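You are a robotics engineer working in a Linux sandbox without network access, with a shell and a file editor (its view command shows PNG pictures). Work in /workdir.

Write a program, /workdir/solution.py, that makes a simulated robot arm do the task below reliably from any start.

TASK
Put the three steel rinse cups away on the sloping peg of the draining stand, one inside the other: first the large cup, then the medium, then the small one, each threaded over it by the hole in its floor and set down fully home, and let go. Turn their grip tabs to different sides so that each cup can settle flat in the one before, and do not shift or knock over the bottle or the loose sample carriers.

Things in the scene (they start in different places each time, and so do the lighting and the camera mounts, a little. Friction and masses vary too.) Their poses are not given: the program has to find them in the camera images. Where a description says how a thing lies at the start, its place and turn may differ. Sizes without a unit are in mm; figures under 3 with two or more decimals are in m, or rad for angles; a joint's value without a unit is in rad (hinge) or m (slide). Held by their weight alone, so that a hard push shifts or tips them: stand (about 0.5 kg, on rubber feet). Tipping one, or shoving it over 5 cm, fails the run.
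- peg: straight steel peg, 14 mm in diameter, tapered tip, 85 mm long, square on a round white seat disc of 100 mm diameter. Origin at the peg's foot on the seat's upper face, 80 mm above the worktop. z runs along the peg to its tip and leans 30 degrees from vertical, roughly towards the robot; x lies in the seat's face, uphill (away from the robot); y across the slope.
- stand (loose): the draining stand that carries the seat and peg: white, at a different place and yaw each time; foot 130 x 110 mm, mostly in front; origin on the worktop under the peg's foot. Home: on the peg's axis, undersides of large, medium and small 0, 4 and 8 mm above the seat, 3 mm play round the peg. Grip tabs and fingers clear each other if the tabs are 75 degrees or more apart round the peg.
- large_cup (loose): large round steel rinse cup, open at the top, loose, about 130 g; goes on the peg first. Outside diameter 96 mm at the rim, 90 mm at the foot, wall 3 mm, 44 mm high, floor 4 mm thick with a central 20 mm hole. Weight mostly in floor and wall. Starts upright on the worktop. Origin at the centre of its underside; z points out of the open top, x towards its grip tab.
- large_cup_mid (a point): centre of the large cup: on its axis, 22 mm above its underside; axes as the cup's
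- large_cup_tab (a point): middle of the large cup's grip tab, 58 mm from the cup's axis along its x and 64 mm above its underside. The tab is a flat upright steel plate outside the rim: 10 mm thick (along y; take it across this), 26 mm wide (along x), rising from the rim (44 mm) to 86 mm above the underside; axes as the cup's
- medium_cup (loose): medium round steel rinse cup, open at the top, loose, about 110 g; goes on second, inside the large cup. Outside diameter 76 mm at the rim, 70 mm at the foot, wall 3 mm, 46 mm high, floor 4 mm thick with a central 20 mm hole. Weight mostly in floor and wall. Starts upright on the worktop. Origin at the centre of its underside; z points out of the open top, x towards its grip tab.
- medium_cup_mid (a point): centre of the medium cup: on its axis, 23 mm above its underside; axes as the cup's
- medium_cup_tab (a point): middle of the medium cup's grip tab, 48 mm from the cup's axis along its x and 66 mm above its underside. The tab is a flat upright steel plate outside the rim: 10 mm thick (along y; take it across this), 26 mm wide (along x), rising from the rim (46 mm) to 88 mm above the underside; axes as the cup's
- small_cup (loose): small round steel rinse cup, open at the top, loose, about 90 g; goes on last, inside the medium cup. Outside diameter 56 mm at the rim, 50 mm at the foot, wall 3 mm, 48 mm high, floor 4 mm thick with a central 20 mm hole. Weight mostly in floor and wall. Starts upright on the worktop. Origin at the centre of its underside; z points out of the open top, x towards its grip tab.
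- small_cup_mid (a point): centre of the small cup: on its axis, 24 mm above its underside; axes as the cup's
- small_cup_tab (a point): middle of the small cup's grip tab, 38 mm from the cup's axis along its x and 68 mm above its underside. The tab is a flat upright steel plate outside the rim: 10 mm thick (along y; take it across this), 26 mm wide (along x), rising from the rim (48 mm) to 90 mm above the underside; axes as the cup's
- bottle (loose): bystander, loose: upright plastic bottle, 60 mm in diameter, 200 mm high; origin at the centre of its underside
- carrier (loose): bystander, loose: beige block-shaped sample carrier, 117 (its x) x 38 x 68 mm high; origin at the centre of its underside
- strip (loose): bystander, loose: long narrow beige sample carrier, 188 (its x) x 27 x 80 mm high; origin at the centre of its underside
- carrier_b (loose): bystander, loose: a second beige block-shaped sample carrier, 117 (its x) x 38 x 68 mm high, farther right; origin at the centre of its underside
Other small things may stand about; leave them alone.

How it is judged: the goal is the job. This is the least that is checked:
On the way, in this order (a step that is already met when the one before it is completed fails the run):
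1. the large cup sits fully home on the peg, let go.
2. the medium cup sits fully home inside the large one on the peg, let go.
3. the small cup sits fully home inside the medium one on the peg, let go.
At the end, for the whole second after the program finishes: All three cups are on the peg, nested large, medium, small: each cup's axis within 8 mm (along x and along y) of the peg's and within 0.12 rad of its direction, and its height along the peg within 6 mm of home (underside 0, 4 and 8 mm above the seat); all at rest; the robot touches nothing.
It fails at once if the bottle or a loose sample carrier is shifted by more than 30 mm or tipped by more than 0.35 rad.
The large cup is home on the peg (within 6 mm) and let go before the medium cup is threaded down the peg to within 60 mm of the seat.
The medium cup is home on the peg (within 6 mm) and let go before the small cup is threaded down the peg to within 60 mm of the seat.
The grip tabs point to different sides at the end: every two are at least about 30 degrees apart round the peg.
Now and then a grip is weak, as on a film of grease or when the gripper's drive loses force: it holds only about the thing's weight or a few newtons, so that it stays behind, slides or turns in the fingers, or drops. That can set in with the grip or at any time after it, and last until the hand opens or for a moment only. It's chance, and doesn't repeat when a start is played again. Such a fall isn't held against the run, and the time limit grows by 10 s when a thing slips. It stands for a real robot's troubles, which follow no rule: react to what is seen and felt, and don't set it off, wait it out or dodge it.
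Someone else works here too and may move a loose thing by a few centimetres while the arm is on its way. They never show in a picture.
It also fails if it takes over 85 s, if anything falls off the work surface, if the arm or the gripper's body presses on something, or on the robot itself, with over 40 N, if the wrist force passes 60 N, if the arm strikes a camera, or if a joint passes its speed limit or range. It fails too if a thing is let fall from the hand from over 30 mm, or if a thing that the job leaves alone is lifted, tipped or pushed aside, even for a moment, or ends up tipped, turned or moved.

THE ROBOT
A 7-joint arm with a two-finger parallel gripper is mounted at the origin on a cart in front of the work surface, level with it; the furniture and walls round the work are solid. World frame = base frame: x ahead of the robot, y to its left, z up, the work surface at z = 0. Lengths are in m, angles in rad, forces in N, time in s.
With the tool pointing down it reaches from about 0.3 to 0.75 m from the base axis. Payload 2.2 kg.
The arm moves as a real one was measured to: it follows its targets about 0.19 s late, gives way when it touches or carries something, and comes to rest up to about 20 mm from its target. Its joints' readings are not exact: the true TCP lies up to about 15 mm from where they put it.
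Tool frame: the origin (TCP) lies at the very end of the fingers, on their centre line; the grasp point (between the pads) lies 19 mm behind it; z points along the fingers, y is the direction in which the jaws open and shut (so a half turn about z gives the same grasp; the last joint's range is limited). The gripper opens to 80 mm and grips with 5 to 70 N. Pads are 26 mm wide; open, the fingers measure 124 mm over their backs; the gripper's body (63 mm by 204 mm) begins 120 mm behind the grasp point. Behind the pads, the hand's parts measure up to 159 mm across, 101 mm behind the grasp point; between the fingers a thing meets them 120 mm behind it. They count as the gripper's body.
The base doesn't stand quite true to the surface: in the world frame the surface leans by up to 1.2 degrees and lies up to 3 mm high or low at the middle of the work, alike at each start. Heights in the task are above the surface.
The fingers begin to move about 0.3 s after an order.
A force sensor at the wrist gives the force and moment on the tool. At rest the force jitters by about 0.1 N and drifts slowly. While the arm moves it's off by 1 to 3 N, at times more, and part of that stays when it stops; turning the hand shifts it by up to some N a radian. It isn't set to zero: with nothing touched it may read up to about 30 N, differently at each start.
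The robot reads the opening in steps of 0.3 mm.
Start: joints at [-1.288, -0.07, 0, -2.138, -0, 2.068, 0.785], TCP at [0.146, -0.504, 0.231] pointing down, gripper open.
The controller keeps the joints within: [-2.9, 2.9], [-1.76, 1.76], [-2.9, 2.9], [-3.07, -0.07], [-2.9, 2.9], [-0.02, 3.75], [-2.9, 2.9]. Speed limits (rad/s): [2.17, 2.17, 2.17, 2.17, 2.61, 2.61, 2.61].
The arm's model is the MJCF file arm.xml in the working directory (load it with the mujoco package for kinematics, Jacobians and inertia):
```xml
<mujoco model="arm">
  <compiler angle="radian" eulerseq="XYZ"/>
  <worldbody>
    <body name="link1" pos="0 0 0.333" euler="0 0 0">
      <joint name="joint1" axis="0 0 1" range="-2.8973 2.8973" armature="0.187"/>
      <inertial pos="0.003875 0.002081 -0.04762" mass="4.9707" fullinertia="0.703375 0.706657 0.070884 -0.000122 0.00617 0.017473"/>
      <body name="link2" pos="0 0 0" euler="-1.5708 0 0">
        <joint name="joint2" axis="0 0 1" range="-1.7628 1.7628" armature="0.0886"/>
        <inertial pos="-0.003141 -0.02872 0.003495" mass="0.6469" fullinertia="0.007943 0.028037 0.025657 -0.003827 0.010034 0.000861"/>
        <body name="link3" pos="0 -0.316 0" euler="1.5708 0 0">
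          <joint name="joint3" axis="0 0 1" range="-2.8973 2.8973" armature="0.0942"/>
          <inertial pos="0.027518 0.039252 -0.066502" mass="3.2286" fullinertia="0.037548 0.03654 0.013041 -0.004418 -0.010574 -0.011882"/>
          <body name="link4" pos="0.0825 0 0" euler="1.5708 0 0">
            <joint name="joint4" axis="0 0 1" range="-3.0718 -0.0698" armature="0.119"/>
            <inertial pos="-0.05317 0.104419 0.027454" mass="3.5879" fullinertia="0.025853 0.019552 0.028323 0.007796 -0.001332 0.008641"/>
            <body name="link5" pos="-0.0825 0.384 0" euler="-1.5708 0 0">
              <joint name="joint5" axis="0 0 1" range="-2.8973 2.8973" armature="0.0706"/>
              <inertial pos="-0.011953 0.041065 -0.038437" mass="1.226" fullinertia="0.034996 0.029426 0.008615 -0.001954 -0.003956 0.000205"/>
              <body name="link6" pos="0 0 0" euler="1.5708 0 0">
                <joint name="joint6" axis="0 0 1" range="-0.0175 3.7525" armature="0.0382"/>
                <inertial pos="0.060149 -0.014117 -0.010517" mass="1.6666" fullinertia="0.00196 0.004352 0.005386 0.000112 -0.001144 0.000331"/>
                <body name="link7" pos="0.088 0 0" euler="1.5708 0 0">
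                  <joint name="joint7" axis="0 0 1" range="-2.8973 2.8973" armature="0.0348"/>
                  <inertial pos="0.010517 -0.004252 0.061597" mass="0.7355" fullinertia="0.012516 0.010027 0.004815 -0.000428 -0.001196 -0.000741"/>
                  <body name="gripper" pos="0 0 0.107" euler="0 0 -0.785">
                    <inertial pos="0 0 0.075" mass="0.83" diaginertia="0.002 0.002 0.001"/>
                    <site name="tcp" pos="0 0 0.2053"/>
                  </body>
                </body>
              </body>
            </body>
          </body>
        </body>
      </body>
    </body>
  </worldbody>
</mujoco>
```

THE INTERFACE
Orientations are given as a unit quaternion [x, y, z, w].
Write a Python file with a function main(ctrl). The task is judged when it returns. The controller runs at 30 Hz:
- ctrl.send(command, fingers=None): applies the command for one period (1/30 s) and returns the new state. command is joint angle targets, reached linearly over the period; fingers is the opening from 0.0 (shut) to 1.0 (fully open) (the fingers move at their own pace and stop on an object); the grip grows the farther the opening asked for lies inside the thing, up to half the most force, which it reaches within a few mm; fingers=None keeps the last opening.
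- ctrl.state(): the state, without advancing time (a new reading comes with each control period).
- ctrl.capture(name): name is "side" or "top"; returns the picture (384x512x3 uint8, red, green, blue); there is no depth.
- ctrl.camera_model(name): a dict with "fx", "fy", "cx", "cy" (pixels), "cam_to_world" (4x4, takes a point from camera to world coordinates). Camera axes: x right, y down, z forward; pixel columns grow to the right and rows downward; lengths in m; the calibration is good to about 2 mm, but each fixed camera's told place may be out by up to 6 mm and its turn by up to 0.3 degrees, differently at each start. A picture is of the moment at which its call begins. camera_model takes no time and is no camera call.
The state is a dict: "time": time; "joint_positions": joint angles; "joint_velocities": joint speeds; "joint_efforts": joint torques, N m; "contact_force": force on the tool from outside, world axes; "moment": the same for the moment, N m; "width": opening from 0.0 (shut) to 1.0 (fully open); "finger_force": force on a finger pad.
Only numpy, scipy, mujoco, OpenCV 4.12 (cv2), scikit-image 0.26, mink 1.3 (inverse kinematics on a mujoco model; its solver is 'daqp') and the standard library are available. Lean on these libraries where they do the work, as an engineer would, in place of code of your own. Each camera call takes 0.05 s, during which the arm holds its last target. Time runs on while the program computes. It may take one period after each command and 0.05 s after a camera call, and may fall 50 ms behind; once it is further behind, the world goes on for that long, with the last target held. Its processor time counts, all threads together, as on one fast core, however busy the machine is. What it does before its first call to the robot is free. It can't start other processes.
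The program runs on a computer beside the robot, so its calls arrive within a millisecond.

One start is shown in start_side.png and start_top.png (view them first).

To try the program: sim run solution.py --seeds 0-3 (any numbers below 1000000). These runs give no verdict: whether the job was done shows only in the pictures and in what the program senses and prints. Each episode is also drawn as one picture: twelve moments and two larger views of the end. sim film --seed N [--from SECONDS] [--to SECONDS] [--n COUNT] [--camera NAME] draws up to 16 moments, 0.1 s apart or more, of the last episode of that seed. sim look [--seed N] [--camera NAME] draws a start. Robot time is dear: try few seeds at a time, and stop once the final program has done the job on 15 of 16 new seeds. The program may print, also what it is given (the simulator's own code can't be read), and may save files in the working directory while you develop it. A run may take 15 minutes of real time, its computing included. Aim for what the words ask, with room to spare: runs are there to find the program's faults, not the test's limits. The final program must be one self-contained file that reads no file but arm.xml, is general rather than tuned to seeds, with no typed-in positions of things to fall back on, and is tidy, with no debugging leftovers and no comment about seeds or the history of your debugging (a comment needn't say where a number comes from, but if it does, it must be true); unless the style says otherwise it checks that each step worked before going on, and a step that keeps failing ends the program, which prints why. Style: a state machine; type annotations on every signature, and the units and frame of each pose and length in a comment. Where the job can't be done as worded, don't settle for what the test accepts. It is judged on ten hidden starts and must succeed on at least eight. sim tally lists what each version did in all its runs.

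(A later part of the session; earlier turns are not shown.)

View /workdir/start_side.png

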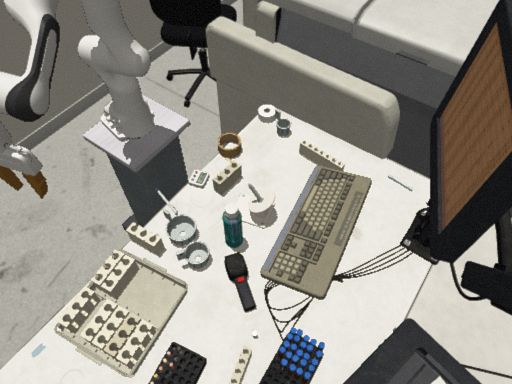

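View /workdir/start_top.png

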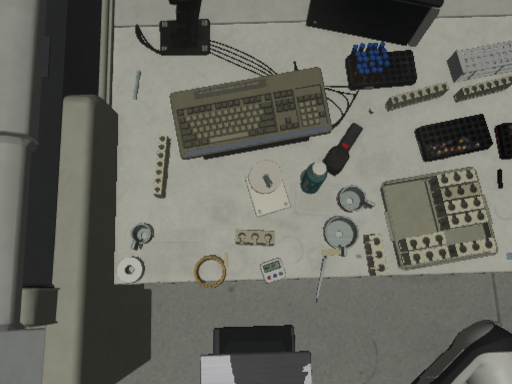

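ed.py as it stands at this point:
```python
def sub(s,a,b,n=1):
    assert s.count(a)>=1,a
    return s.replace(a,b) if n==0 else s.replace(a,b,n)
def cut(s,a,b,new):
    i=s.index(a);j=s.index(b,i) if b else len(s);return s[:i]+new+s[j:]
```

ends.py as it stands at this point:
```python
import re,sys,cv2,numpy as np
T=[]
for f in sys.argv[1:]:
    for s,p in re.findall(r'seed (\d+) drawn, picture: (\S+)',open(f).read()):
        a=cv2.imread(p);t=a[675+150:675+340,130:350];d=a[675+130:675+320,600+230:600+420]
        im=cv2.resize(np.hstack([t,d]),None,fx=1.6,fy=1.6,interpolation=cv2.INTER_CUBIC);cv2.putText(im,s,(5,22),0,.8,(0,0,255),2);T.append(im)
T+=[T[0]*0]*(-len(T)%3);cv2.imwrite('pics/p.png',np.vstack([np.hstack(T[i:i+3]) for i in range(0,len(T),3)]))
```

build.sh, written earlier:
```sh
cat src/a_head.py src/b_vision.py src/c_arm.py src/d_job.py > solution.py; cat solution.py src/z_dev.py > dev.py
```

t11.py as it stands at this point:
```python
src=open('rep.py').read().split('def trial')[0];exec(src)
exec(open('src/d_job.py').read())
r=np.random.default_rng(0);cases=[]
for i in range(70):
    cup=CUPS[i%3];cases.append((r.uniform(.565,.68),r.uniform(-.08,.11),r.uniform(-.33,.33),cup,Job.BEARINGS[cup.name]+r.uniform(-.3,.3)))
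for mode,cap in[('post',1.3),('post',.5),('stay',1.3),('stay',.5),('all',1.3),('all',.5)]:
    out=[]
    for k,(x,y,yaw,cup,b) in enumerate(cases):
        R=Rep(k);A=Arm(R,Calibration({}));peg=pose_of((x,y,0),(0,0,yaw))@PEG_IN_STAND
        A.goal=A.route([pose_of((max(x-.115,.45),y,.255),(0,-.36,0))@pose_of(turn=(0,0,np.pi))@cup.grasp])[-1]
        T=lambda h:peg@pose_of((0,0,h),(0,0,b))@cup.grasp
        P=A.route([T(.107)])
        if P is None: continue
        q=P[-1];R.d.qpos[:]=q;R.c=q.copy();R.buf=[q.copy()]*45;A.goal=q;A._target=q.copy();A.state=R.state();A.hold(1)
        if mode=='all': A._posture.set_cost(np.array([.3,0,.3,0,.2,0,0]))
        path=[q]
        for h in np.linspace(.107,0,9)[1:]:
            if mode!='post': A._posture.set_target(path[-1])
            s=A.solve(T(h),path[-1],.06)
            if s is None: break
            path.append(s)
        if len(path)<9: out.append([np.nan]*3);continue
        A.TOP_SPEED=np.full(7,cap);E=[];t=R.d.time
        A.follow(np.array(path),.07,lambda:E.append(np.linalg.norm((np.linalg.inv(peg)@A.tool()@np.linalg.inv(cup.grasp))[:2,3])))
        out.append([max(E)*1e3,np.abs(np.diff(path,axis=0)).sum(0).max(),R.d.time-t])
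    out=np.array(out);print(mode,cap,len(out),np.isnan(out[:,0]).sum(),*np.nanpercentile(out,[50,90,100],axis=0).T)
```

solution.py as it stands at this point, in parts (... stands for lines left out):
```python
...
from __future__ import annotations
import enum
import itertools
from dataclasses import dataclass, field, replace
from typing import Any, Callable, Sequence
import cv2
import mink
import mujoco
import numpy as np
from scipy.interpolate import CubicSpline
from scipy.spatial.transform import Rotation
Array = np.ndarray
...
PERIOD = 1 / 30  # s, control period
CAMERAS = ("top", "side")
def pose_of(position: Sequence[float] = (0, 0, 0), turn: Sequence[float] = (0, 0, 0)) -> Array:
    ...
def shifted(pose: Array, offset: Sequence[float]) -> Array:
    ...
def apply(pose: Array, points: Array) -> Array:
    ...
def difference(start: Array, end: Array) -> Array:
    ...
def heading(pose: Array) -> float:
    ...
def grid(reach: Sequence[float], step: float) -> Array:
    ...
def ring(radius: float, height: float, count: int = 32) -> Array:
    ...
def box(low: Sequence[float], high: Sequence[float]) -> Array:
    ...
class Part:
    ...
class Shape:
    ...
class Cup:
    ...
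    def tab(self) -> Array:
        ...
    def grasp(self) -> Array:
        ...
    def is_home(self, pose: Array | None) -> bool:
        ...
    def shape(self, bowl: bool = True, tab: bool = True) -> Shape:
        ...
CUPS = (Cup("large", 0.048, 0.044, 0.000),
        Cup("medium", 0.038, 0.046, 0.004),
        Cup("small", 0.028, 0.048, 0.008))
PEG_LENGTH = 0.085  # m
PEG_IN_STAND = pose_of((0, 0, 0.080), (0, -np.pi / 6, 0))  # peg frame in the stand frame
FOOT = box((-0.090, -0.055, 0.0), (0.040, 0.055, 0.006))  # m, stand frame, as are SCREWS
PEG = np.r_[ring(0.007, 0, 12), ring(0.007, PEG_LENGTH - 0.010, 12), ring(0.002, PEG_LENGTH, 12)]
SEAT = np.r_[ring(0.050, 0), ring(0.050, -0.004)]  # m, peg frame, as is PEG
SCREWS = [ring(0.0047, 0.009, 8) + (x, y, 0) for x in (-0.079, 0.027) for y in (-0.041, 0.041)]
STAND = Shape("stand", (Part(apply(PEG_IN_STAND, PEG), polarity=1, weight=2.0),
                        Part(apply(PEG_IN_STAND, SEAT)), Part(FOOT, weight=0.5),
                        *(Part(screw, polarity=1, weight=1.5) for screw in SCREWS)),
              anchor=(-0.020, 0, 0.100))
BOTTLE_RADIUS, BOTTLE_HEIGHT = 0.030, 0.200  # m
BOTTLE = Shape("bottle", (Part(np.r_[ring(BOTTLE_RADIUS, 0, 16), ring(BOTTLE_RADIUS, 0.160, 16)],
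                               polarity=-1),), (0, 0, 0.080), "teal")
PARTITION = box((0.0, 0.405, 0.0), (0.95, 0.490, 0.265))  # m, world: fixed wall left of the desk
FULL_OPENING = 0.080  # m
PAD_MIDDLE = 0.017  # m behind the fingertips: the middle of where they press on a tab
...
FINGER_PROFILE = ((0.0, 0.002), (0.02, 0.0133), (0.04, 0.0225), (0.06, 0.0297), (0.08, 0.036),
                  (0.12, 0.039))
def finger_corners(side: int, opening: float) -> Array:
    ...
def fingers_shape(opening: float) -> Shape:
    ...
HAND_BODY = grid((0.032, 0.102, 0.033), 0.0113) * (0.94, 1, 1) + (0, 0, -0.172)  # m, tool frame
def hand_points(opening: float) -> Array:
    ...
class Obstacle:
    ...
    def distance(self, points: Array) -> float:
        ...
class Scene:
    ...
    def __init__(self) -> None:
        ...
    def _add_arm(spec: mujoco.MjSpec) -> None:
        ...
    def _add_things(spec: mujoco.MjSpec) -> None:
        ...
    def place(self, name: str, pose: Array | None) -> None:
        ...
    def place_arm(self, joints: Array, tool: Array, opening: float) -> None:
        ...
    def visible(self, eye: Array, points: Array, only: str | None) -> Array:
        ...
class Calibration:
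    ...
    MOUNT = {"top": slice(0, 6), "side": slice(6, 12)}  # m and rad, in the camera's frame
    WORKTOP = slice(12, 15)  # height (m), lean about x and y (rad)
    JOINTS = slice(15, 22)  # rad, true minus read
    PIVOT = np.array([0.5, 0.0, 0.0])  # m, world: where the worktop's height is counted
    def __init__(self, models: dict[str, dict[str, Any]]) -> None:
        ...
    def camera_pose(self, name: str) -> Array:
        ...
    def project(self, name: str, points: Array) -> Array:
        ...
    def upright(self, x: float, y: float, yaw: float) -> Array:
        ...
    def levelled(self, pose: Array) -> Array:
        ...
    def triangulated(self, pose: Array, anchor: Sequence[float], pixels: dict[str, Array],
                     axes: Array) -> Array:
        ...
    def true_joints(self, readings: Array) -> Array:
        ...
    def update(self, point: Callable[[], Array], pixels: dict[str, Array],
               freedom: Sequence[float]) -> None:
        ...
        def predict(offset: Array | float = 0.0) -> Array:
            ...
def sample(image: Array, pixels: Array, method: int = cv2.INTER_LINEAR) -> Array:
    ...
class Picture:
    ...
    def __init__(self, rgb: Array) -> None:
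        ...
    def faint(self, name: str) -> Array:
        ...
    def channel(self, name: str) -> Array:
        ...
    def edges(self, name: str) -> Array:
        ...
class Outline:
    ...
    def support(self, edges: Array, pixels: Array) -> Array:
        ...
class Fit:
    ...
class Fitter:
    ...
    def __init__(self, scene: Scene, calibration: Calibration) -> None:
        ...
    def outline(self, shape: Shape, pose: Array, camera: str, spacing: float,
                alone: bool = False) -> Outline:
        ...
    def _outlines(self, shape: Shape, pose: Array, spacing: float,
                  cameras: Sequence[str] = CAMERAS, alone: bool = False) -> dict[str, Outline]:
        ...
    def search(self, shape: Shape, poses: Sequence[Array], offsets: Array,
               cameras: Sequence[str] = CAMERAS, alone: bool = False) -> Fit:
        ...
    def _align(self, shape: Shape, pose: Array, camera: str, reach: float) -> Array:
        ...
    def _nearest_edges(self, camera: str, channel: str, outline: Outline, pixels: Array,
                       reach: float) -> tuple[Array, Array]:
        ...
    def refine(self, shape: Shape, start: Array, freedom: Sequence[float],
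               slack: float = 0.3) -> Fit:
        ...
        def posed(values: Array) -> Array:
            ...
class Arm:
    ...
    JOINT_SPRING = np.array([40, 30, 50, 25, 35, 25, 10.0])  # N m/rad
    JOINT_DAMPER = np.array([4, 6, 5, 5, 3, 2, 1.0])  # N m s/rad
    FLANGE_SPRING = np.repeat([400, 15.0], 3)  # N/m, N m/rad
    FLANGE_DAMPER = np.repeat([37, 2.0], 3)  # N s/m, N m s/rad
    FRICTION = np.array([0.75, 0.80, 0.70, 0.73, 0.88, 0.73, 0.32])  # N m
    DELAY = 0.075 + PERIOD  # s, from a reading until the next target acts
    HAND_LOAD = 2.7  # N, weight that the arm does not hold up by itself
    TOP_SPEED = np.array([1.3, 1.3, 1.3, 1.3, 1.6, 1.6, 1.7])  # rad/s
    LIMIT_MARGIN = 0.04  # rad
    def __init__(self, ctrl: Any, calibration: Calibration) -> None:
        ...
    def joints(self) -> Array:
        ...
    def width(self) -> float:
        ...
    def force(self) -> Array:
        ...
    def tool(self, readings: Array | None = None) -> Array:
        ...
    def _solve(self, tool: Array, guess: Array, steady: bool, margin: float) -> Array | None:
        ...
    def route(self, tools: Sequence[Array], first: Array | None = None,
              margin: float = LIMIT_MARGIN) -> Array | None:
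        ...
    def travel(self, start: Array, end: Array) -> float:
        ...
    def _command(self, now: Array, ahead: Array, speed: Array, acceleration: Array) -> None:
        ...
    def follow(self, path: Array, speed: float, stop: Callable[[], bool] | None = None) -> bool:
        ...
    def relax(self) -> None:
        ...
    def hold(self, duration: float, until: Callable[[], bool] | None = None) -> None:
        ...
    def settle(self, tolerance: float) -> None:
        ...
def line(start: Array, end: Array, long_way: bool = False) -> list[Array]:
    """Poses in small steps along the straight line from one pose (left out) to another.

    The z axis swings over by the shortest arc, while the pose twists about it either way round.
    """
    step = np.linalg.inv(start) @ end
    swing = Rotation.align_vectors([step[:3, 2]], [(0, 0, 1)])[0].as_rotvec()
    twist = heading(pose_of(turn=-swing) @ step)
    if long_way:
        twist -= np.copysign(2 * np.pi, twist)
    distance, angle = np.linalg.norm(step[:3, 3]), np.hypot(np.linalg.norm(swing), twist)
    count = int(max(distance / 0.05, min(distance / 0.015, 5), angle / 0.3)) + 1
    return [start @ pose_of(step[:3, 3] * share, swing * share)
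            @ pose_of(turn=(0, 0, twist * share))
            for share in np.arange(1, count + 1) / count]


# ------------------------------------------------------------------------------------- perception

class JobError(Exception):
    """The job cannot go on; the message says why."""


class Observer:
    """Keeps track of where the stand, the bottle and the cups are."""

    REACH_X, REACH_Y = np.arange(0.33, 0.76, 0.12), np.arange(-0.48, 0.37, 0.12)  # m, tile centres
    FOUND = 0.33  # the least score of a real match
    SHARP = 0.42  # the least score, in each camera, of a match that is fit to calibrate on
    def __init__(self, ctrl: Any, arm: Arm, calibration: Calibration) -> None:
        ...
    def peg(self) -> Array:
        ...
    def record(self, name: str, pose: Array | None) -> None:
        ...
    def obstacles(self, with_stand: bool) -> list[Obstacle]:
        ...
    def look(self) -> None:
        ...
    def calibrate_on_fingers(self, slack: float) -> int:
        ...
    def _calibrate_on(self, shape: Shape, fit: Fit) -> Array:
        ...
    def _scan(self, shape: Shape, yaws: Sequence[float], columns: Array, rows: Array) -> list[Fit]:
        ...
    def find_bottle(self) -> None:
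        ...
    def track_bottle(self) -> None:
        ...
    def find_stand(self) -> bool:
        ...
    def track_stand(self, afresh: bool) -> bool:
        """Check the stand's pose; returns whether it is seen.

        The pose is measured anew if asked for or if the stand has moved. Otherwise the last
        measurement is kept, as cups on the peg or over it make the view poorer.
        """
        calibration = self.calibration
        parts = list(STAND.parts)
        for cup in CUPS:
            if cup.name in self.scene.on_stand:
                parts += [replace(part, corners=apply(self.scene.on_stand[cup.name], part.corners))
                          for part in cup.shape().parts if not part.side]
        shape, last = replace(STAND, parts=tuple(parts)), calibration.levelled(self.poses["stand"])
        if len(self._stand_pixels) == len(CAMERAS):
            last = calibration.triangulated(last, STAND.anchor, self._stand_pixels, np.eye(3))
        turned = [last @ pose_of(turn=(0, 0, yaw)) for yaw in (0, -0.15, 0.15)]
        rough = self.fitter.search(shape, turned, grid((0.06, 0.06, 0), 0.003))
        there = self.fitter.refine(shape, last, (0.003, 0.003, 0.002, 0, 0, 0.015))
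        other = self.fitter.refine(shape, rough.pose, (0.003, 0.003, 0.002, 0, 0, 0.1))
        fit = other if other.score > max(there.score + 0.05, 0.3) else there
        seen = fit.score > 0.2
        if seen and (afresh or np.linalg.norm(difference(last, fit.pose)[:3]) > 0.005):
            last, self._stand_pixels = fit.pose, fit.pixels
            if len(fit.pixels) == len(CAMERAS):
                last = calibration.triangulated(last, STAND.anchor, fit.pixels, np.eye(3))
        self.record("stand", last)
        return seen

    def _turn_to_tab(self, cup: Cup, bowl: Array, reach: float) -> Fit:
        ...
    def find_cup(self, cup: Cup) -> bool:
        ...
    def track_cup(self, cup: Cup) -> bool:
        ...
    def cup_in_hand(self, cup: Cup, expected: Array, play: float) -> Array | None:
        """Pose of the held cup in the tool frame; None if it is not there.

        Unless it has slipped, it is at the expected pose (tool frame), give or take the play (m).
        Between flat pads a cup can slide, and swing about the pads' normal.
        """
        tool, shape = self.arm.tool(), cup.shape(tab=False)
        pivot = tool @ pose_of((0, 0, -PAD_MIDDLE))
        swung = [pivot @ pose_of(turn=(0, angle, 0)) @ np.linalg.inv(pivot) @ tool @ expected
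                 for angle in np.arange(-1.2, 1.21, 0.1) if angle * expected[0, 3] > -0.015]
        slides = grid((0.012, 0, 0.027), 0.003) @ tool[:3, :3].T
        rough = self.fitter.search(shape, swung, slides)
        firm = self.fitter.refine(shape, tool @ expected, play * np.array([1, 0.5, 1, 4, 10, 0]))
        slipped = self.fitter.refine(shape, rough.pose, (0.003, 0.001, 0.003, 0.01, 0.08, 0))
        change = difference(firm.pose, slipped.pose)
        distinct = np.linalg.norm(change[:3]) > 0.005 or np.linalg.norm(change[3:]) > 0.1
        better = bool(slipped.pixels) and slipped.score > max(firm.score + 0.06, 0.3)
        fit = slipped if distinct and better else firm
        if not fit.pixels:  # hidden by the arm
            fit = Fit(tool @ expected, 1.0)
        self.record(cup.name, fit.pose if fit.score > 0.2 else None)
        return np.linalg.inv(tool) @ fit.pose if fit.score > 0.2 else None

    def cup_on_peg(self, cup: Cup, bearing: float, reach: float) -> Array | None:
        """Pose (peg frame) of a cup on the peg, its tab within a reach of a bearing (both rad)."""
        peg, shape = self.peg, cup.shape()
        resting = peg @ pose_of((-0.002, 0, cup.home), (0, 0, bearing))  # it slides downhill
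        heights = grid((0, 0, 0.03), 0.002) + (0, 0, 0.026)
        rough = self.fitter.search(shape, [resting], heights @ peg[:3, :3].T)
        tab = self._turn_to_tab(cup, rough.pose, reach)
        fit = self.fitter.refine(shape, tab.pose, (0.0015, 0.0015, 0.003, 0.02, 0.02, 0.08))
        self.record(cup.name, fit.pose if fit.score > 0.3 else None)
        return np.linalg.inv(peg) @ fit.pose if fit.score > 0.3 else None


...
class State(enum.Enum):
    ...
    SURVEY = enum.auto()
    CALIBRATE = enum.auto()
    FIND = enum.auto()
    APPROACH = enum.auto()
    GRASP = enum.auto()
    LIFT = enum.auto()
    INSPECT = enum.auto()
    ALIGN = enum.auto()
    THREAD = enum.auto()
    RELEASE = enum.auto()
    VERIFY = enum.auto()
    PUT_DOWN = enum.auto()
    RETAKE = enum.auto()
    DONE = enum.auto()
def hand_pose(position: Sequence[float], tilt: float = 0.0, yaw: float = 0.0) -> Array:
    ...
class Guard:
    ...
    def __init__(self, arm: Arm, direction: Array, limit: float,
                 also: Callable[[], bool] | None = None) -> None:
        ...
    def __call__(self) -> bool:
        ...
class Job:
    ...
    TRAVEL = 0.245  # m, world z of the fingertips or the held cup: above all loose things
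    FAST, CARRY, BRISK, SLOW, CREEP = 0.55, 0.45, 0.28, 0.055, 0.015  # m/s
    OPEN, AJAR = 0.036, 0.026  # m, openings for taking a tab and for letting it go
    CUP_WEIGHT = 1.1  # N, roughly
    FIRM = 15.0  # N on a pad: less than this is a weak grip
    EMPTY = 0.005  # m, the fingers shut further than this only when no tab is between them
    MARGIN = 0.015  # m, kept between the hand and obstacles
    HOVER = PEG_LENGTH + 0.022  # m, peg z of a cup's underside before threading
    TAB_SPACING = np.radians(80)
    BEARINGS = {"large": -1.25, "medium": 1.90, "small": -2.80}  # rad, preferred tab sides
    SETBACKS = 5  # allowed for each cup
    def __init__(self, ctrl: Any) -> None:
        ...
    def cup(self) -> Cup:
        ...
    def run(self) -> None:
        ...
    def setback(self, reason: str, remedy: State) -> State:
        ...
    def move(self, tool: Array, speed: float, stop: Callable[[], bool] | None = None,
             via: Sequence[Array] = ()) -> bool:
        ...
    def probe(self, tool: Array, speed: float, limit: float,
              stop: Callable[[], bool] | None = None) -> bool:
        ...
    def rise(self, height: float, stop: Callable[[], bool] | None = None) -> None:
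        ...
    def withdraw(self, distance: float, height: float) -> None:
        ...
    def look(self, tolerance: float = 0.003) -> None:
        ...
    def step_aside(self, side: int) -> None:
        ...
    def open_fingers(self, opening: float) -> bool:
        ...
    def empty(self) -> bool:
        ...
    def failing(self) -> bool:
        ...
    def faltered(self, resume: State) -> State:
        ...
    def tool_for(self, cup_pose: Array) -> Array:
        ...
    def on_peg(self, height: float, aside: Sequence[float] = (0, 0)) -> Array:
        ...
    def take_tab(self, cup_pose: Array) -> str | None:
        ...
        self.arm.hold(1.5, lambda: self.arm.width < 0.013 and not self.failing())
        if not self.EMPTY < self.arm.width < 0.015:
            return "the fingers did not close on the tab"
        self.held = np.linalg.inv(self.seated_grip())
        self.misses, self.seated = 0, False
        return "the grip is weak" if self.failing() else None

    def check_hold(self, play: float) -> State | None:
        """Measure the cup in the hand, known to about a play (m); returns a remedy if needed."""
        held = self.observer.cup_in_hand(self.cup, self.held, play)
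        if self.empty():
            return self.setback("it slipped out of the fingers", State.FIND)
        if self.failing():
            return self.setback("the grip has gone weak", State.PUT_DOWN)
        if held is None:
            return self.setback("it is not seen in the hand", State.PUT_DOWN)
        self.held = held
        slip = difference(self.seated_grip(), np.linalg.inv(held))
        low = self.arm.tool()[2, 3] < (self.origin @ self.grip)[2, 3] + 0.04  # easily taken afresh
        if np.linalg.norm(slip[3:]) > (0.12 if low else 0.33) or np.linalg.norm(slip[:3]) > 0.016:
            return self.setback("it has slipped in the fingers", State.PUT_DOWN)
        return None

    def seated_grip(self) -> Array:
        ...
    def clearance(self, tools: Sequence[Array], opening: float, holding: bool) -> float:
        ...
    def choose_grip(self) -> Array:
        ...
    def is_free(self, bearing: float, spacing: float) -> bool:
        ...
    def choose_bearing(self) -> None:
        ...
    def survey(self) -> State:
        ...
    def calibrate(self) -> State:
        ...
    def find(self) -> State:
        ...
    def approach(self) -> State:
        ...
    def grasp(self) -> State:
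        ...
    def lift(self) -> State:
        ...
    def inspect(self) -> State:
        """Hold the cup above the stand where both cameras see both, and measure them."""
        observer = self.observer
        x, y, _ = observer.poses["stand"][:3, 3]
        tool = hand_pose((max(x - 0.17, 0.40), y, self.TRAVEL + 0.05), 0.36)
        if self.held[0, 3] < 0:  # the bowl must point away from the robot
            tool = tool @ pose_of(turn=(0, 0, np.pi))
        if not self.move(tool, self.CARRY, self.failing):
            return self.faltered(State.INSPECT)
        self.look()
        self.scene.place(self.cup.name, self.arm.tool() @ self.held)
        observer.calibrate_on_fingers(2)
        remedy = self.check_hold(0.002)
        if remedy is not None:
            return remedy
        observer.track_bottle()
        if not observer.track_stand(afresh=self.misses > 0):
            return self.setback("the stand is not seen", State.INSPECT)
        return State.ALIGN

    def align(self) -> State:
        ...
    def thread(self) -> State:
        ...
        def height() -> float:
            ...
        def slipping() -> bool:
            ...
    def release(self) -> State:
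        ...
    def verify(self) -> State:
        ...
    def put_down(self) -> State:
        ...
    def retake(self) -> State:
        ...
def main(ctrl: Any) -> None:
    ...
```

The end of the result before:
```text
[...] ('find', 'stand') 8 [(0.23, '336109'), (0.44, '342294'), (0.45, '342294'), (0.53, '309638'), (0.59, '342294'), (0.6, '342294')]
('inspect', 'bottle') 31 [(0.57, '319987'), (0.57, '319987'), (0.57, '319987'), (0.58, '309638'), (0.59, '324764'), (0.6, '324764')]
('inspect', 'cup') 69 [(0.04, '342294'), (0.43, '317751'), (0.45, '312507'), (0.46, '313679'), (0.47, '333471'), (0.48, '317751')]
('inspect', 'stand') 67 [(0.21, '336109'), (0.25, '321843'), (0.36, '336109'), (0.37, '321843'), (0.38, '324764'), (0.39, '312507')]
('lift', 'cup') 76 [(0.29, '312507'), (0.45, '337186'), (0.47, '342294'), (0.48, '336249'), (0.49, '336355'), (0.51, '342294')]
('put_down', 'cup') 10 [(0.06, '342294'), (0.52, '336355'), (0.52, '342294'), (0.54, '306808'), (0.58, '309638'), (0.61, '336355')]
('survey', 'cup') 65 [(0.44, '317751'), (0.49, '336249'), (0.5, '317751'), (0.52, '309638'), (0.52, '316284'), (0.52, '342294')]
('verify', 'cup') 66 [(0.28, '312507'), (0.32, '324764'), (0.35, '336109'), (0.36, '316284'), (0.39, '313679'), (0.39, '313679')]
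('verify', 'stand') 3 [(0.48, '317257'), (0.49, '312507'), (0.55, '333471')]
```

```bash
cd /workdir && ls -lt data/*.txt | awk '{print $8,$9}' | tr '\n' ' '; grep -hE "inspect|align|verify" data/r336109.txt data/r321843.txt data/r324764.txt | sed 's/q\[.*\] stand/ /' | cut -c1-200; grep verify data/r312507.txt
```

```text
08:53 data/r317751.txt 07:51 data/r342294.txt 07:47 data/r317257.txt 07:42 data/r309638.txt 07:41 data/r306808.txt 07:41 data/r333471.txt 07:39 data/r319987.txt 07:38 data/r316759.txt 07:38 data/r313679.txt 07:38 data/r324764.txt 07:31 data/r316284.txt 07:30 data/r336355.txt 07:30 data/r312507.txt 07:27 data/r309878.txt 07:14 data/r311249.txt 07:14 data/r337490.txt 07:13 data/r312225.txt 07:13 data/r336249.txt 07:09 data/r338363.txt 07:08 data/r337186.txt 07:01 data/r336109.txt 07:00 data/r321843.txt  10.9 inspect  held[ 0.4  0.5 -1.9  0.  -0.2  0. ] stand[ 2.  -3.1  0.  -0.4] fing:t0.84/s0.77 larg:t0.69/s0.35 larg:t0.69/s0.35 stan:t0.65/s0.68
 12.6 align    held[-0.  -0.8  1.2 -0.8  1.4 -0. ] b270 stand[ 0.5 -0.2 -0.1  0.3] larg:t0.70/s0.58 larg:t0.70/s0.58 stan:t0.50/s0.60
 20.4 verify   pos[-2.6 -0.6  1.8] tilt0.8 b-87 larg:t0.67/s0.60
 27.6 inspect  held[-0.4 -0.2  0.9 -0.2 -0.8  0. ] stand[-0.5 -0.4 -0.4  0. ] fing:t0.92/s0.79 medi:t0.66/s0.33 medi:t0.66/s0.33 stan:t0.40/s0.34
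 29.5 align    held[-1.7  1.   2.7  1.  -0.4  0. ] b90 stand[ 0.4  0.1  0.  -0.2] medi:t0.69/s0.46 medi:t0.69/s0.46 stan:t0.45/s0.18
 36.3 verify   pos[-2.5 -2.1  3.4] tilt0.7 b87 medi:t0.53/s0.53
 52.3 inspect  held[ 3.2  0.2 -2.6  0.2 -4.1  0. ] stand[ 0.4  0.1  0.1 -0. ] fing:t0.93/s0.79 smal:t0.64/s0.36 smal:t0.64/s0.35 stan:t0.24/s0.17
 54.1 align    held[ 1.2 -0.5 -2.7  0.6 -3.3  0. ] b0 stand[ 0.2 -0.2 -0.   0.2] smal:s0.39 smal:s0.40 stan:t0.38/s0.06
 62.1 verify   pos[-2.7 -0.3  7.2] tilt0.5 b-1 smal:t0.39/s0.28
 13.8 inspect  held[ 0.3 -0.4 -0.4 -0.2 -0.3  0. ] stand[-3.1 -1.  -3.3 -0.1] fing:t0.93/s0.79 larg:t0.67/s0.45 larg:t0.67/s0.46 stan:t0.58/s0.64
 15.1 align    held[ 0.9 -0.9  0.  -1.   0.9 -0. ] b270 stand[ 0.2  0.1  0.3 -0.2] larg:t0.74/s0.54 larg:t0.74/s0.54 stan:t0.37/s0.65
 21.8 verify   pos[-2.3  0.3  2.2] tilt0.6 b-84 larg:t0.67/s0.58
 28.7 inspect  held[ 0.3 -0.9  1.7 -1.   1.   0. ] stand[-2.  -0.5  0.1 -0.4] fing:t0.91/s0.78 medi:t0.79/s0.43 medi:t0.78/s0.43 stan:t0.48/s0.28
 30.3 align    held[ 2.6  0.6  6.2  0.2 -1.1  0. ] b60 stand[-0.7 -0.3  0.1  0.2] medi:t0.58/s0.51 medi:t0.58/s0.50 stan:t0.20/s0.32
 38.8 verify   pos[-0.3  0.4  5. ] tilt0.3 b63 medi:t0.59/s0.36
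 46.5 inspect  held[ 0.9 -0.1  1.2  0.2  0.5 -0. ] stand[ 1.3 -0.9 -1.1  0.1] fing:t0.93/s0.78 smal:t0.62/s0.38 smal:t0.63/s0.37 stan:t0.14/s0.36
 48.0 align    held[ 1.5 -0.   2.2  0.1 -0.2 -0. ] b180 stand[-1.  -1.1  0.2 -0.4] smal:t0.58/s0.49 smal:t0.58/s0.49 stan:t0.38/s0.36
 54.5 verify   pos[-1.6 -0.7 10.7] tilt0.9 b-178 smal:t0.52/s0.20
 11.2 inspect   [ 2.6 -2.5 -1.  -0. ] fing:t0.93/s0.79 larg:t0.68/s0.55 larg:t0.68/s0.54 bott:t0.78/s0.46 stan:t0.41/s0.39 stan:t0.41/s0.39
 12.8 align    q[-0.2 -0.4 -0.  -2.7  0.   2.9 -1.1] held[-1.9 -1.4  1.6 -0.2  0.1  0. ] b290 stand[-0.6  0.6 -0.8  1.2] larg:t0.71/s0.46 larg:t0.72/s0.47 stan:t0.32/s0.49 stan:t0.31/s0.49
 20.2 verify   pos[-3.   0.6  1.4] tilt0.5 b-70 larg:t0.68/s0.50
 27.2 inspect   [ 0.   0.3 -0.1 -0. ] fing:t0.92/s0.80 medi:t0.68/s0.51 medi:t0.68/s0.52 bott:t0.78/s0.46 stan:t0.48/s0.38 stan:t0.47/s0.38
 29.2 align    q[-0.1 -0.3  0.1 -2.6 -0.2  2.8 -2.7] held[-2.3 -0.6  3.8 -0.1 -0.2  0. ] b40 stand[-0.4  1.2 -0.8  3. ] medi:s0.41 medi:s0.43 stan:t0.45/s0.32 stan:t0.45/s0.32
 37.5 verify   pos[ 1.9 -2.1  8.5] tilt1.6 b36 medi:s0.32
 45.2 inspect   [ 0.3  0.3 -0.8 -0. ] fing:t0.93/s0.80 smal:t0.67/s0.57 smal:t0.67/s0.57 bott:t0.78/s0.45 stan:t0.37/s0.39 stan:t0.37/s0.39
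 47.2 align    q[-0.2 -0.5  0.1 -2.9 -0.1  2.9  0.7] held[ 0.4 -0.4 -0.5 -0.2 -1.   0. ] b200 stand[-0.1  1.  -0.   1.9] smal:t0.56/s0.37 smal:t0.56/s0.37 stan:t0.32/s0.28 stan:t0.32/s0.28
 54.7 verify   pos[-2.3 -1.5  5.8] tilt0.6 b-161 smal:t0.49/s0.25
 20.4 verify   pos[-2.6  0.2  0.8] tilt0.5 b-66 larg:t0.64/s0.50
 36.5 verify   pos[-2.4 -0.4  1.5] tilt0.8 b109 medi:t0.68/s0.39
 52.9 verify   pos[-2.9  0.2  5.7] tilt0.3 b-161 smal:s0.28 stan:t0.54/s0.43 stan:t0.54/s0.43 smal:t0.53/s0.43
```

```bash
cd /workdir && python - <<'P'
from ed import *
s=open('src/d_job.py').read()
s=sub(s,'''    SHARP = 0.42''','''    PLAIN = 0.26  # the same for a cup that is looked for only where it is expected
    SHARP = 0.42''')
s=sub(s,"seen = fit.score > 0.2\n","seen = fit.score > 0.15\n")
s=sub(s,"Pose of the held cup in the tool frame; None if it is not there.","Pose of the held cup in the tool frame; None if the pictures do not show it plainly.")
s=cut(s,"        if not fit.pixels:  # hidden by the arm","    def cup_on_peg",'''        seen = bool(fit.pixels) and fit.score > self.PLAIN
        self.record(cup.name, fit.pose if seen else tool @ expected)
        return np.linalg.inv(tool) @ fit.pose if seen else None

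''')
s=sub(s,'''        self.record(cup.name, fit.pose if fit.score > 0.3 else None)
        return np.linalg.inv(peg) @ fit.pose if fit.score > 0.3 else None''','''        self.record(cup.name, fit.pose if fit.score > self.PLAIN else None)
        return np.linalg.inv(peg) @ fit.pose if fit.score > self.PLAIN else None''')
s=sub(s,'''    def check_hold(self, play: float) -> State | None:
        """Measure the cup in the hand, known to about a play (m); returns a remedy if needed."""
''','''    def check_hold(self, play: float, must_see: bool = False) -> State | None:
        """Measure the cup in the hand, known to about a play (m); returns a remedy if needed.

        Where the arm hides or shades the cup, a firm grip and the last measurement have to do.
        """
''')
s=sub(s,'''            return self.setback("it is not seen in the hand", State.PUT_DOWN)
''','''            return self.setback("it is not seen in the hand", State.PUT_DOWN) if must_see else None
''')
s=sub(s,'''        observer.calibrate_on_fingers(2)
        remedy = self.check_hold(0.002)''','''        observer.calibrate_on_fingers(2)
        remedy = self.check_hold(0.002, must_see=True)''')
open('src/d_job.py','w').write(s)
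P
sh build.sh; awk 'length>100' solution.py; md5sum solution.py; sim run solution.py --seeds 25,29-32 | tee w1.txt | grep -v drawn
```

```text
bfbf62d7160fc58c28ce0e3cf8f09a23  solution.py
seed 25: ran (57.16 s, 2.59 s of it while the program computed)
  peaks (forces smoothed over 0.04 s; joint_speed as a share of its limit): {'wrist_N': 3.41, 'joint_speed': 0.66}
  printed:
    large cup: home, -0 mm above the seat, tab at -70 degrees
    medium cup: home, 5 mm above the seat, tab at 160 degrees
    small cup: home, 6 mm above the seat, tab at 18 degrees
seed 29: ran (58.12 s, 2.38 s of it while the program computed)
  peaks (forces smoothed over 0.04 s; joint_speed as a share of its limit): {'wrist_N': 5.69, 'joint_speed': 0.66}
  printed:
    large cup: home, -0 mm above the seat, tab at -66 degrees
    medium cup: home, 3 mm above the seat, tab at 107 degrees
    small cup: home, 5 mm above the seat, tab at 15 degrees
seed 30: ran (56.28 s, 2.71 s of it while the program computed)
  peaks (forces smoothed over 0.04 s; joint_speed as a share of its limit): {'wrist_N': 6.95, 'joint_speed': 0.68}
  printed:
    large cup: home, -1 mm above the seat, tab at -65 degrees
    medium cup: home, 4 mm above the seat, tab at 39 degrees
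    small cup: home, 10 mm above the seat, tab at -147 degrees
seed 31: ran (59.19 s, 2.89 s of it while the program computed)
  peaks (forces smoothed over 0.04 s; joint_speed as a share of its limit): {'wrist_N': 3.27, 'joint_speed': 0.66}; upsets: ['large_cup was moved 18 mm at 6.1 s']
  printed:
    large cup: it is not seen where it was; next: find
    large cup: home, -0 mm above the seat, tab at -64 degrees
    medium cup: home, 4 mm above the seat, tab at 118 degrees
    small cup: home, 7 mm above the seat, tab at 17 degrees
seed 32: ran (56.01 s, 2.34 s of it while the program computed)
  peaks (forces smoothed over 0.04 s; joint_speed as a share of its limit): {'wrist_N': 3.96, 'joint_speed': 0.66}
  printed:
    large cup: home, -1 mm above the seat, tab at -69 degrees
    medium cup: home, 3 mm above the seat, tab at 67 degrees
    small cup: home, 6 mm above the seat, tab at -159 degrees
5 run
```

```bash
cd /workdir && sim run solution.py --seeds 33-37 | tee w2.txt | grep -v drawn; python ends.py w1.txt w2.txt
```

View /workdir/pics/p.png

```text
seed 33: ran (56.24 s, 2.44 s of it while the program computed)
  peaks (forces smoothed over 0.04 s; joint_speed as a share of its limit): {'wrist_N': 3.45, 'joint_speed': 0.66}; upsets: ['large_cup was moved 18 mm at 6.1 s']
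  printed:
    large cup: it has been moved; next: approach
    large cup: home, -0 mm above the seat, tab at -65 degrees
    medium cup: home, 3 mm above the seat, tab at 110 degrees
    small cup: home, 7 mm above the seat, tab at 20 degrees
seed 34: ran (55.81 s, 2.31 s of it while the program computed)
  peaks (forces smoothed over 0.04 s; joint_speed as a share of its limit): {'wrist_N': 3.79, 'joint_speed': 0.67}
  printed:
    large cup: home, 1 mm above the seat, tab at -65 degrees
    medium cup: home, 3 mm above the seat, tab at 108 degrees
    small cup: home, 6 mm above the seat, tab at -157 degrees
seed 35: ran (54.87 s, 2.33 s of it while the program computed)
  peaks (forces smoothed over 0.04 s; joint_speed as a share of its limit): {'wrist_N': 4.99, 'joint_speed': 0.66}; upsets: ['large_cup was moved 22 mm at 3.6 s']
  printed:
    large cup: it has been moved; next: approach
    large cup: home, 1 mm above the seat, tab at -66 degrees
    medium cup: home, 6 mm above the seat, tab at 106 degrees
    small cup: home, 8 mm above the seat, tab at -154 degrees
seed 36: ran (58.97 s, 3.0 s of it while the program computed)
  peaks (forces smoothed over 0.04 s; joint_speed as a share of its limit): {'wrist_N': 4.3, 'joint_speed': 0.67}
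  printed:
    large cup: home, -1 mm above the seat, tab at -71 degrees
    medium cup: the grip faltered; next: inspect
    medium cup: home, 4 mm above the seat, tab at 64 degrees
    small cup: the grip faltered; next: lift
    small cup: home, 7 mm above the seat, tab at -157 degrees
seed 37: ran (57.65 s, 2.72 s of it while the program computed)
  peaks (forces smoothed over 0.04 s; joint_speed as a share of its limit): {'wrist_N': 5.35, 'joint_speed': 0.66}
  printed:
    large cup: home, 0 mm above the seat, tab at -62 degrees
    medium cup: home, 4 mm above the seat, tab at 119 degrees
    small cup: home, 6 mm above the seat, tab at -153 degrees
5 run
```

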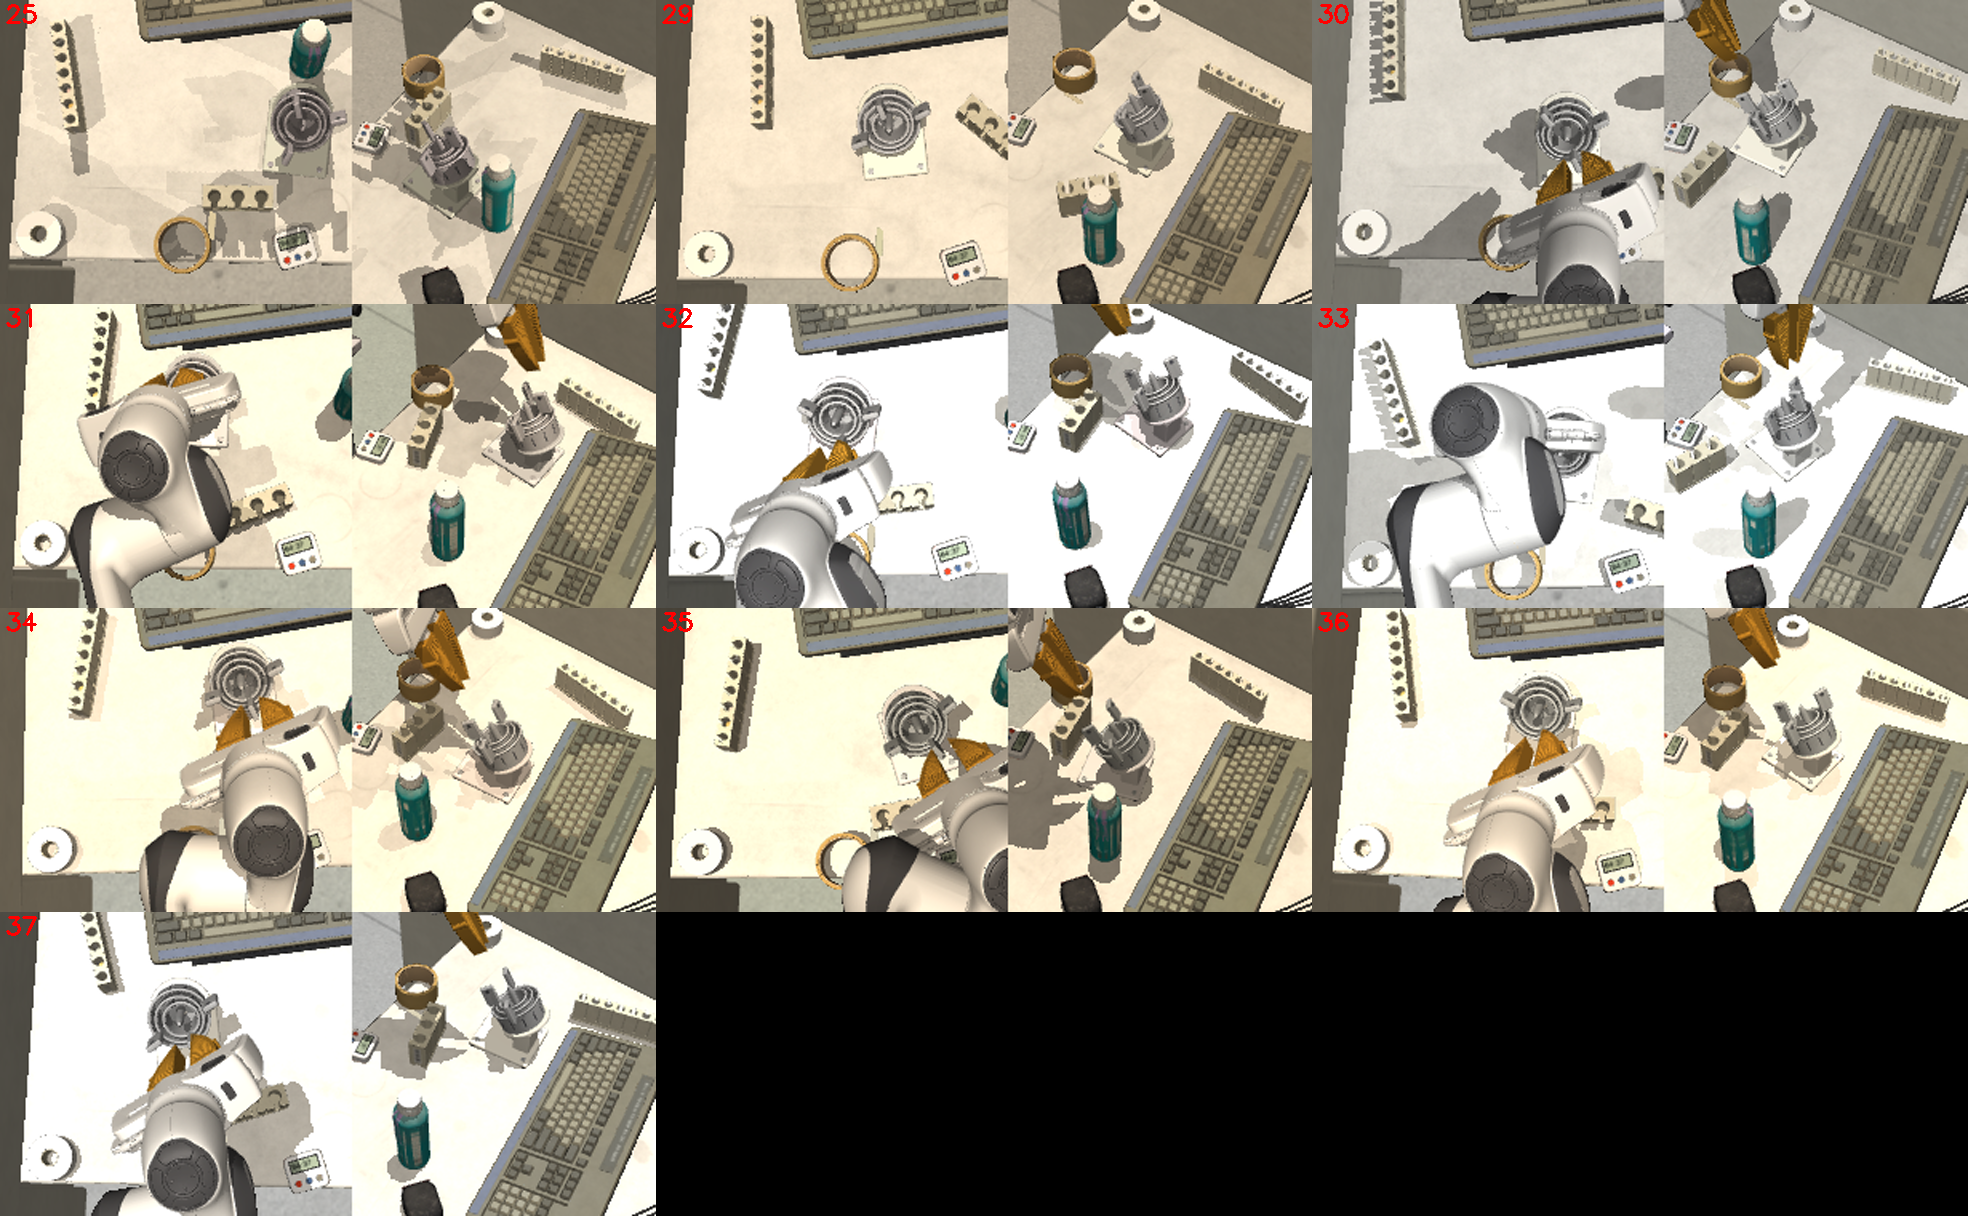

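```bash
cd /workdir && sim run solution.py --seeds 38-41 | tee w3.txt | grep -v drawn; sim run solution.py --seeds 42-44 | tee w4.txt | grep -v drawn; python ends.py w3.txt w4.txt; sim tally | tail -5; md5sum solution.py
```

View /workdir/pics/p.png

```text
seed 38: ran (56.22 s, 2.55 s of it while the program computed)
  peaks (forces smoothed over 0.04 s; joint_speed as a share of its limit): {'wrist_N': 4.55, 'joint_speed': 0.66}; upsets: ['large_cup was moved 34 mm at 4.8 s']
  printed:
    large cup: it has been moved; next: approach
    large cup: home, -2 mm above the seat, tab at -78 degrees
    medium cup: home, 3 mm above the seat, tab at 106 degrees
    small cup: home, 6 mm above the seat, tab at -156 degrees
seed 39: ran (56.86 s, 2.23 s of it while the program computed)
  peaks (forces smoothed over 0.04 s; joint_speed as a share of its limit): {'wrist_N': 13.02, 'joint_speed': 0.66}
  printed:
    large cup: home, -1 mm above the seat, tab at -66 degrees
    medium cup: the grip faltered; next: lift
    medium cup: home, 3 mm above the seat, tab at 56 degrees
    small cup: home, 7 mm above the seat, tab at 150 degrees
seed 40: ran (55.65 s, 2.45 s of it while the program computed)
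  peaks (forces smoothed over 0.04 s; joint_speed as a share of its limit): {'wrist_N': 3.09, 'joint_speed': 0.66}
  printed:
    large cup: home, 0 mm above the seat, tab at -65 degrees
    medium cup: home, 4 mm above the seat, tab at 89 degrees
    small cup: home, 8 mm above the seat, tab at -159 degrees
seed 41: ran (55.55 s, 2.35 s of it while the program computed)
  peaks (forces smoothed over 0.04 s; joint_speed as a share of its limit): {'wrist_N': 3.71, 'joint_speed': 0.66}; upsets: ['large_cup was moved 15 mm at 2.2 s']
  printed:
    large cup: it has been moved; next: approach
    large cup: home, 2 mm above the seat, tab at -65 degrees
    medium cup: home, 3 mm above the seat, tab at 109 degrees
    small cup: home, 7 mm above the seat, tab at -157 degrees
4 run
seed 42: ran (54.17 s, 2.63 s of it while the program computed)
  peaks (forces smoothed over 0.04 s; joint_speed as a share of its limit): {'wrist_N': 5.27, 'joint_speed': 0.66}
  printed:
    large cup: home, 1 mm above the seat, tab at -79 degrees
    medium cup: home, 3 mm above the seat, tab at 106 degrees
    small cup: home, 8 mm above the seat, tab at -149 degrees
seed 43: ran (53.53 s, 2.67 s of it while the program computed)
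  peaks (forces smoothed over 0.04 s; joint_speed as a share of its limit): {'wrist_N': 3.76, 'joint_speed': 0.69}
  printed:
    large cup: home, 1 mm above the seat, tab at -77 degrees
    medium cup: home, 3 mm above the seat, tab at 91 degrees
    small cup: home, 8 mm above the seat, tab at -153 degrees
seed 44: ran (57.18 s, 2.64 s of it while the program computed)
  peaks (forces smoothed over 0.04 s; joint_speed as a share of its limit): {'wrist_N': 2.98, 'joint_speed': 0.66}
  printed:
    large cup: home, 1 mm above the seat, tab at -97 degrees
    medium cup: home, 4 mm above the seat, tab at 107 degrees
    small cup: home, 7 mm above the seat, tab at -15 degrees
3 run
version 9, dev.py: 1 runs, on seeds 19; peak wrist force 7 N, highest fall 0 mm, largest shift of a thing to be left alone 0 mm
version 10, dev.py: 1 runs, on seeds 20; peak wrist force 4 N, highest fall 155 mm, largest shift of a thing to be left alone 55 mm
version 11, solution.py: 9 runs, on seeds 20-28; peak wrist force 10 N, highest fall 0 mm, largest shift of a thing to be left alone 0 mm
version 12, dev.py: 1 runs, on seeds 25; peak wrist force 10 N, highest fall 0 mm, largest shift of a thing to be left alone 0 mm
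version 13, solution.py as it stands: 17 runs, on seeds 25,29-44; peak wrist force 13 N, highest fall 0 mm, largest shift of a thing to be left alone 0 mm
bfbf62d7160fc58c28ce0e3cf8f09a23  solution.py
```

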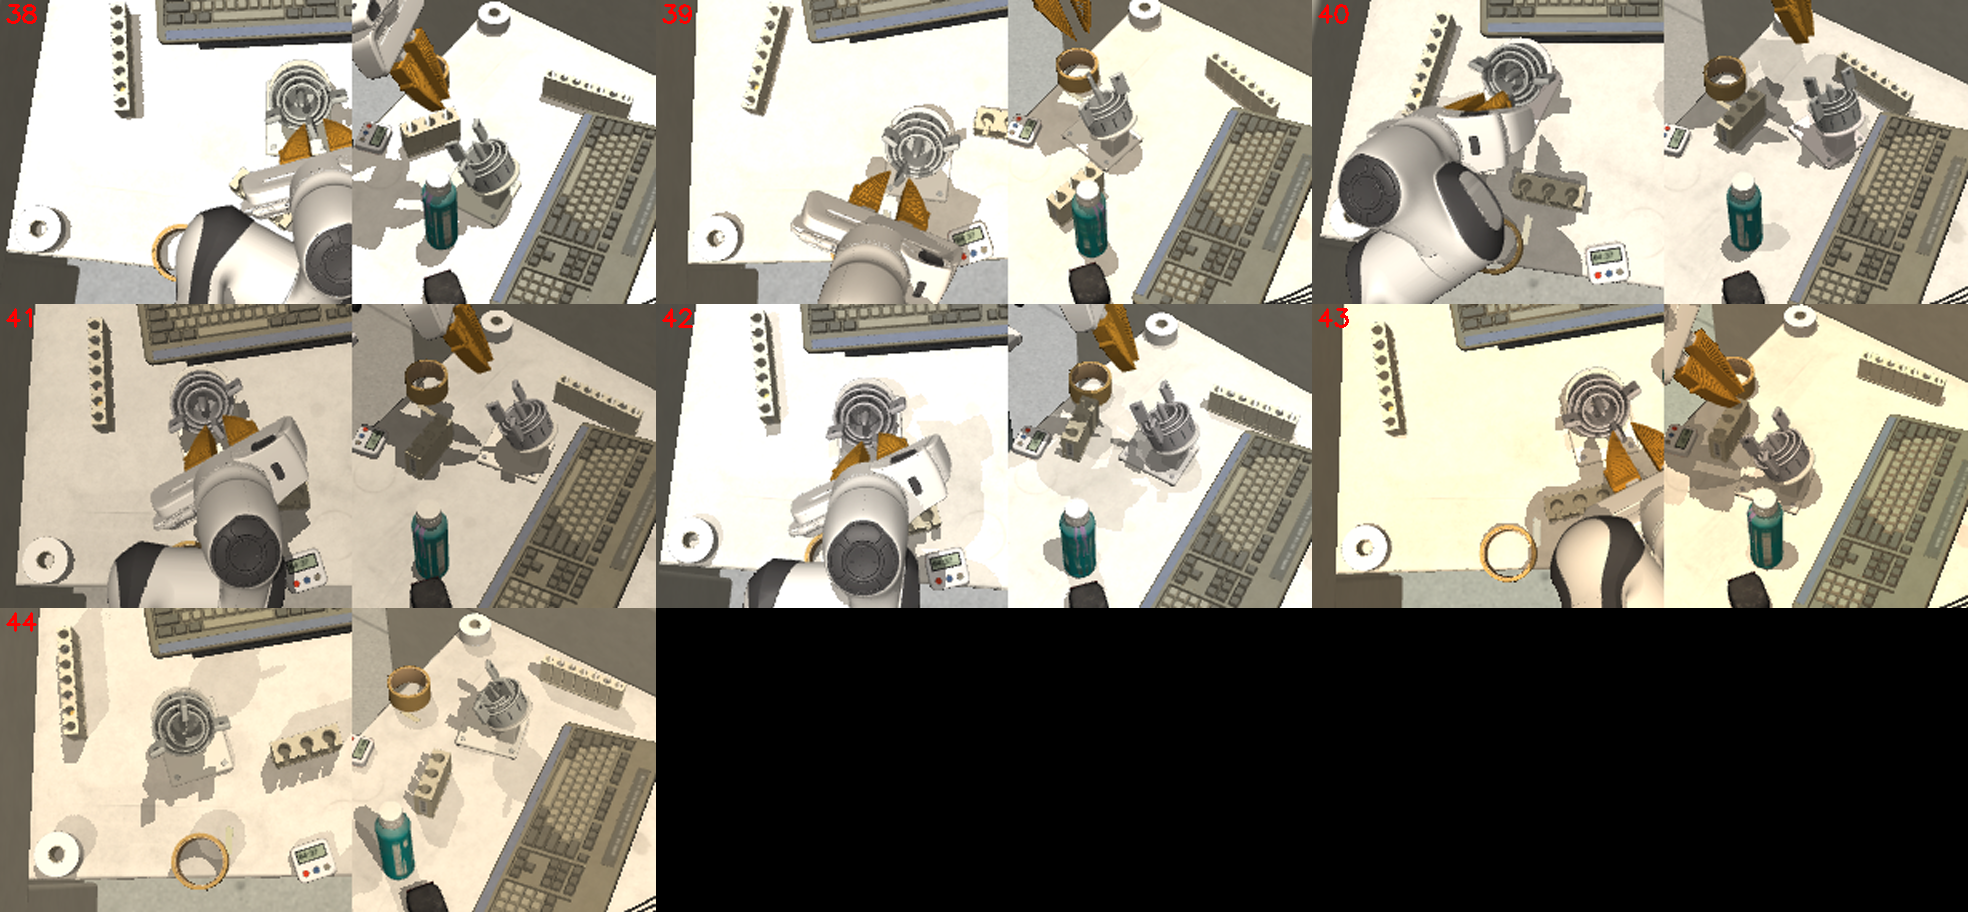

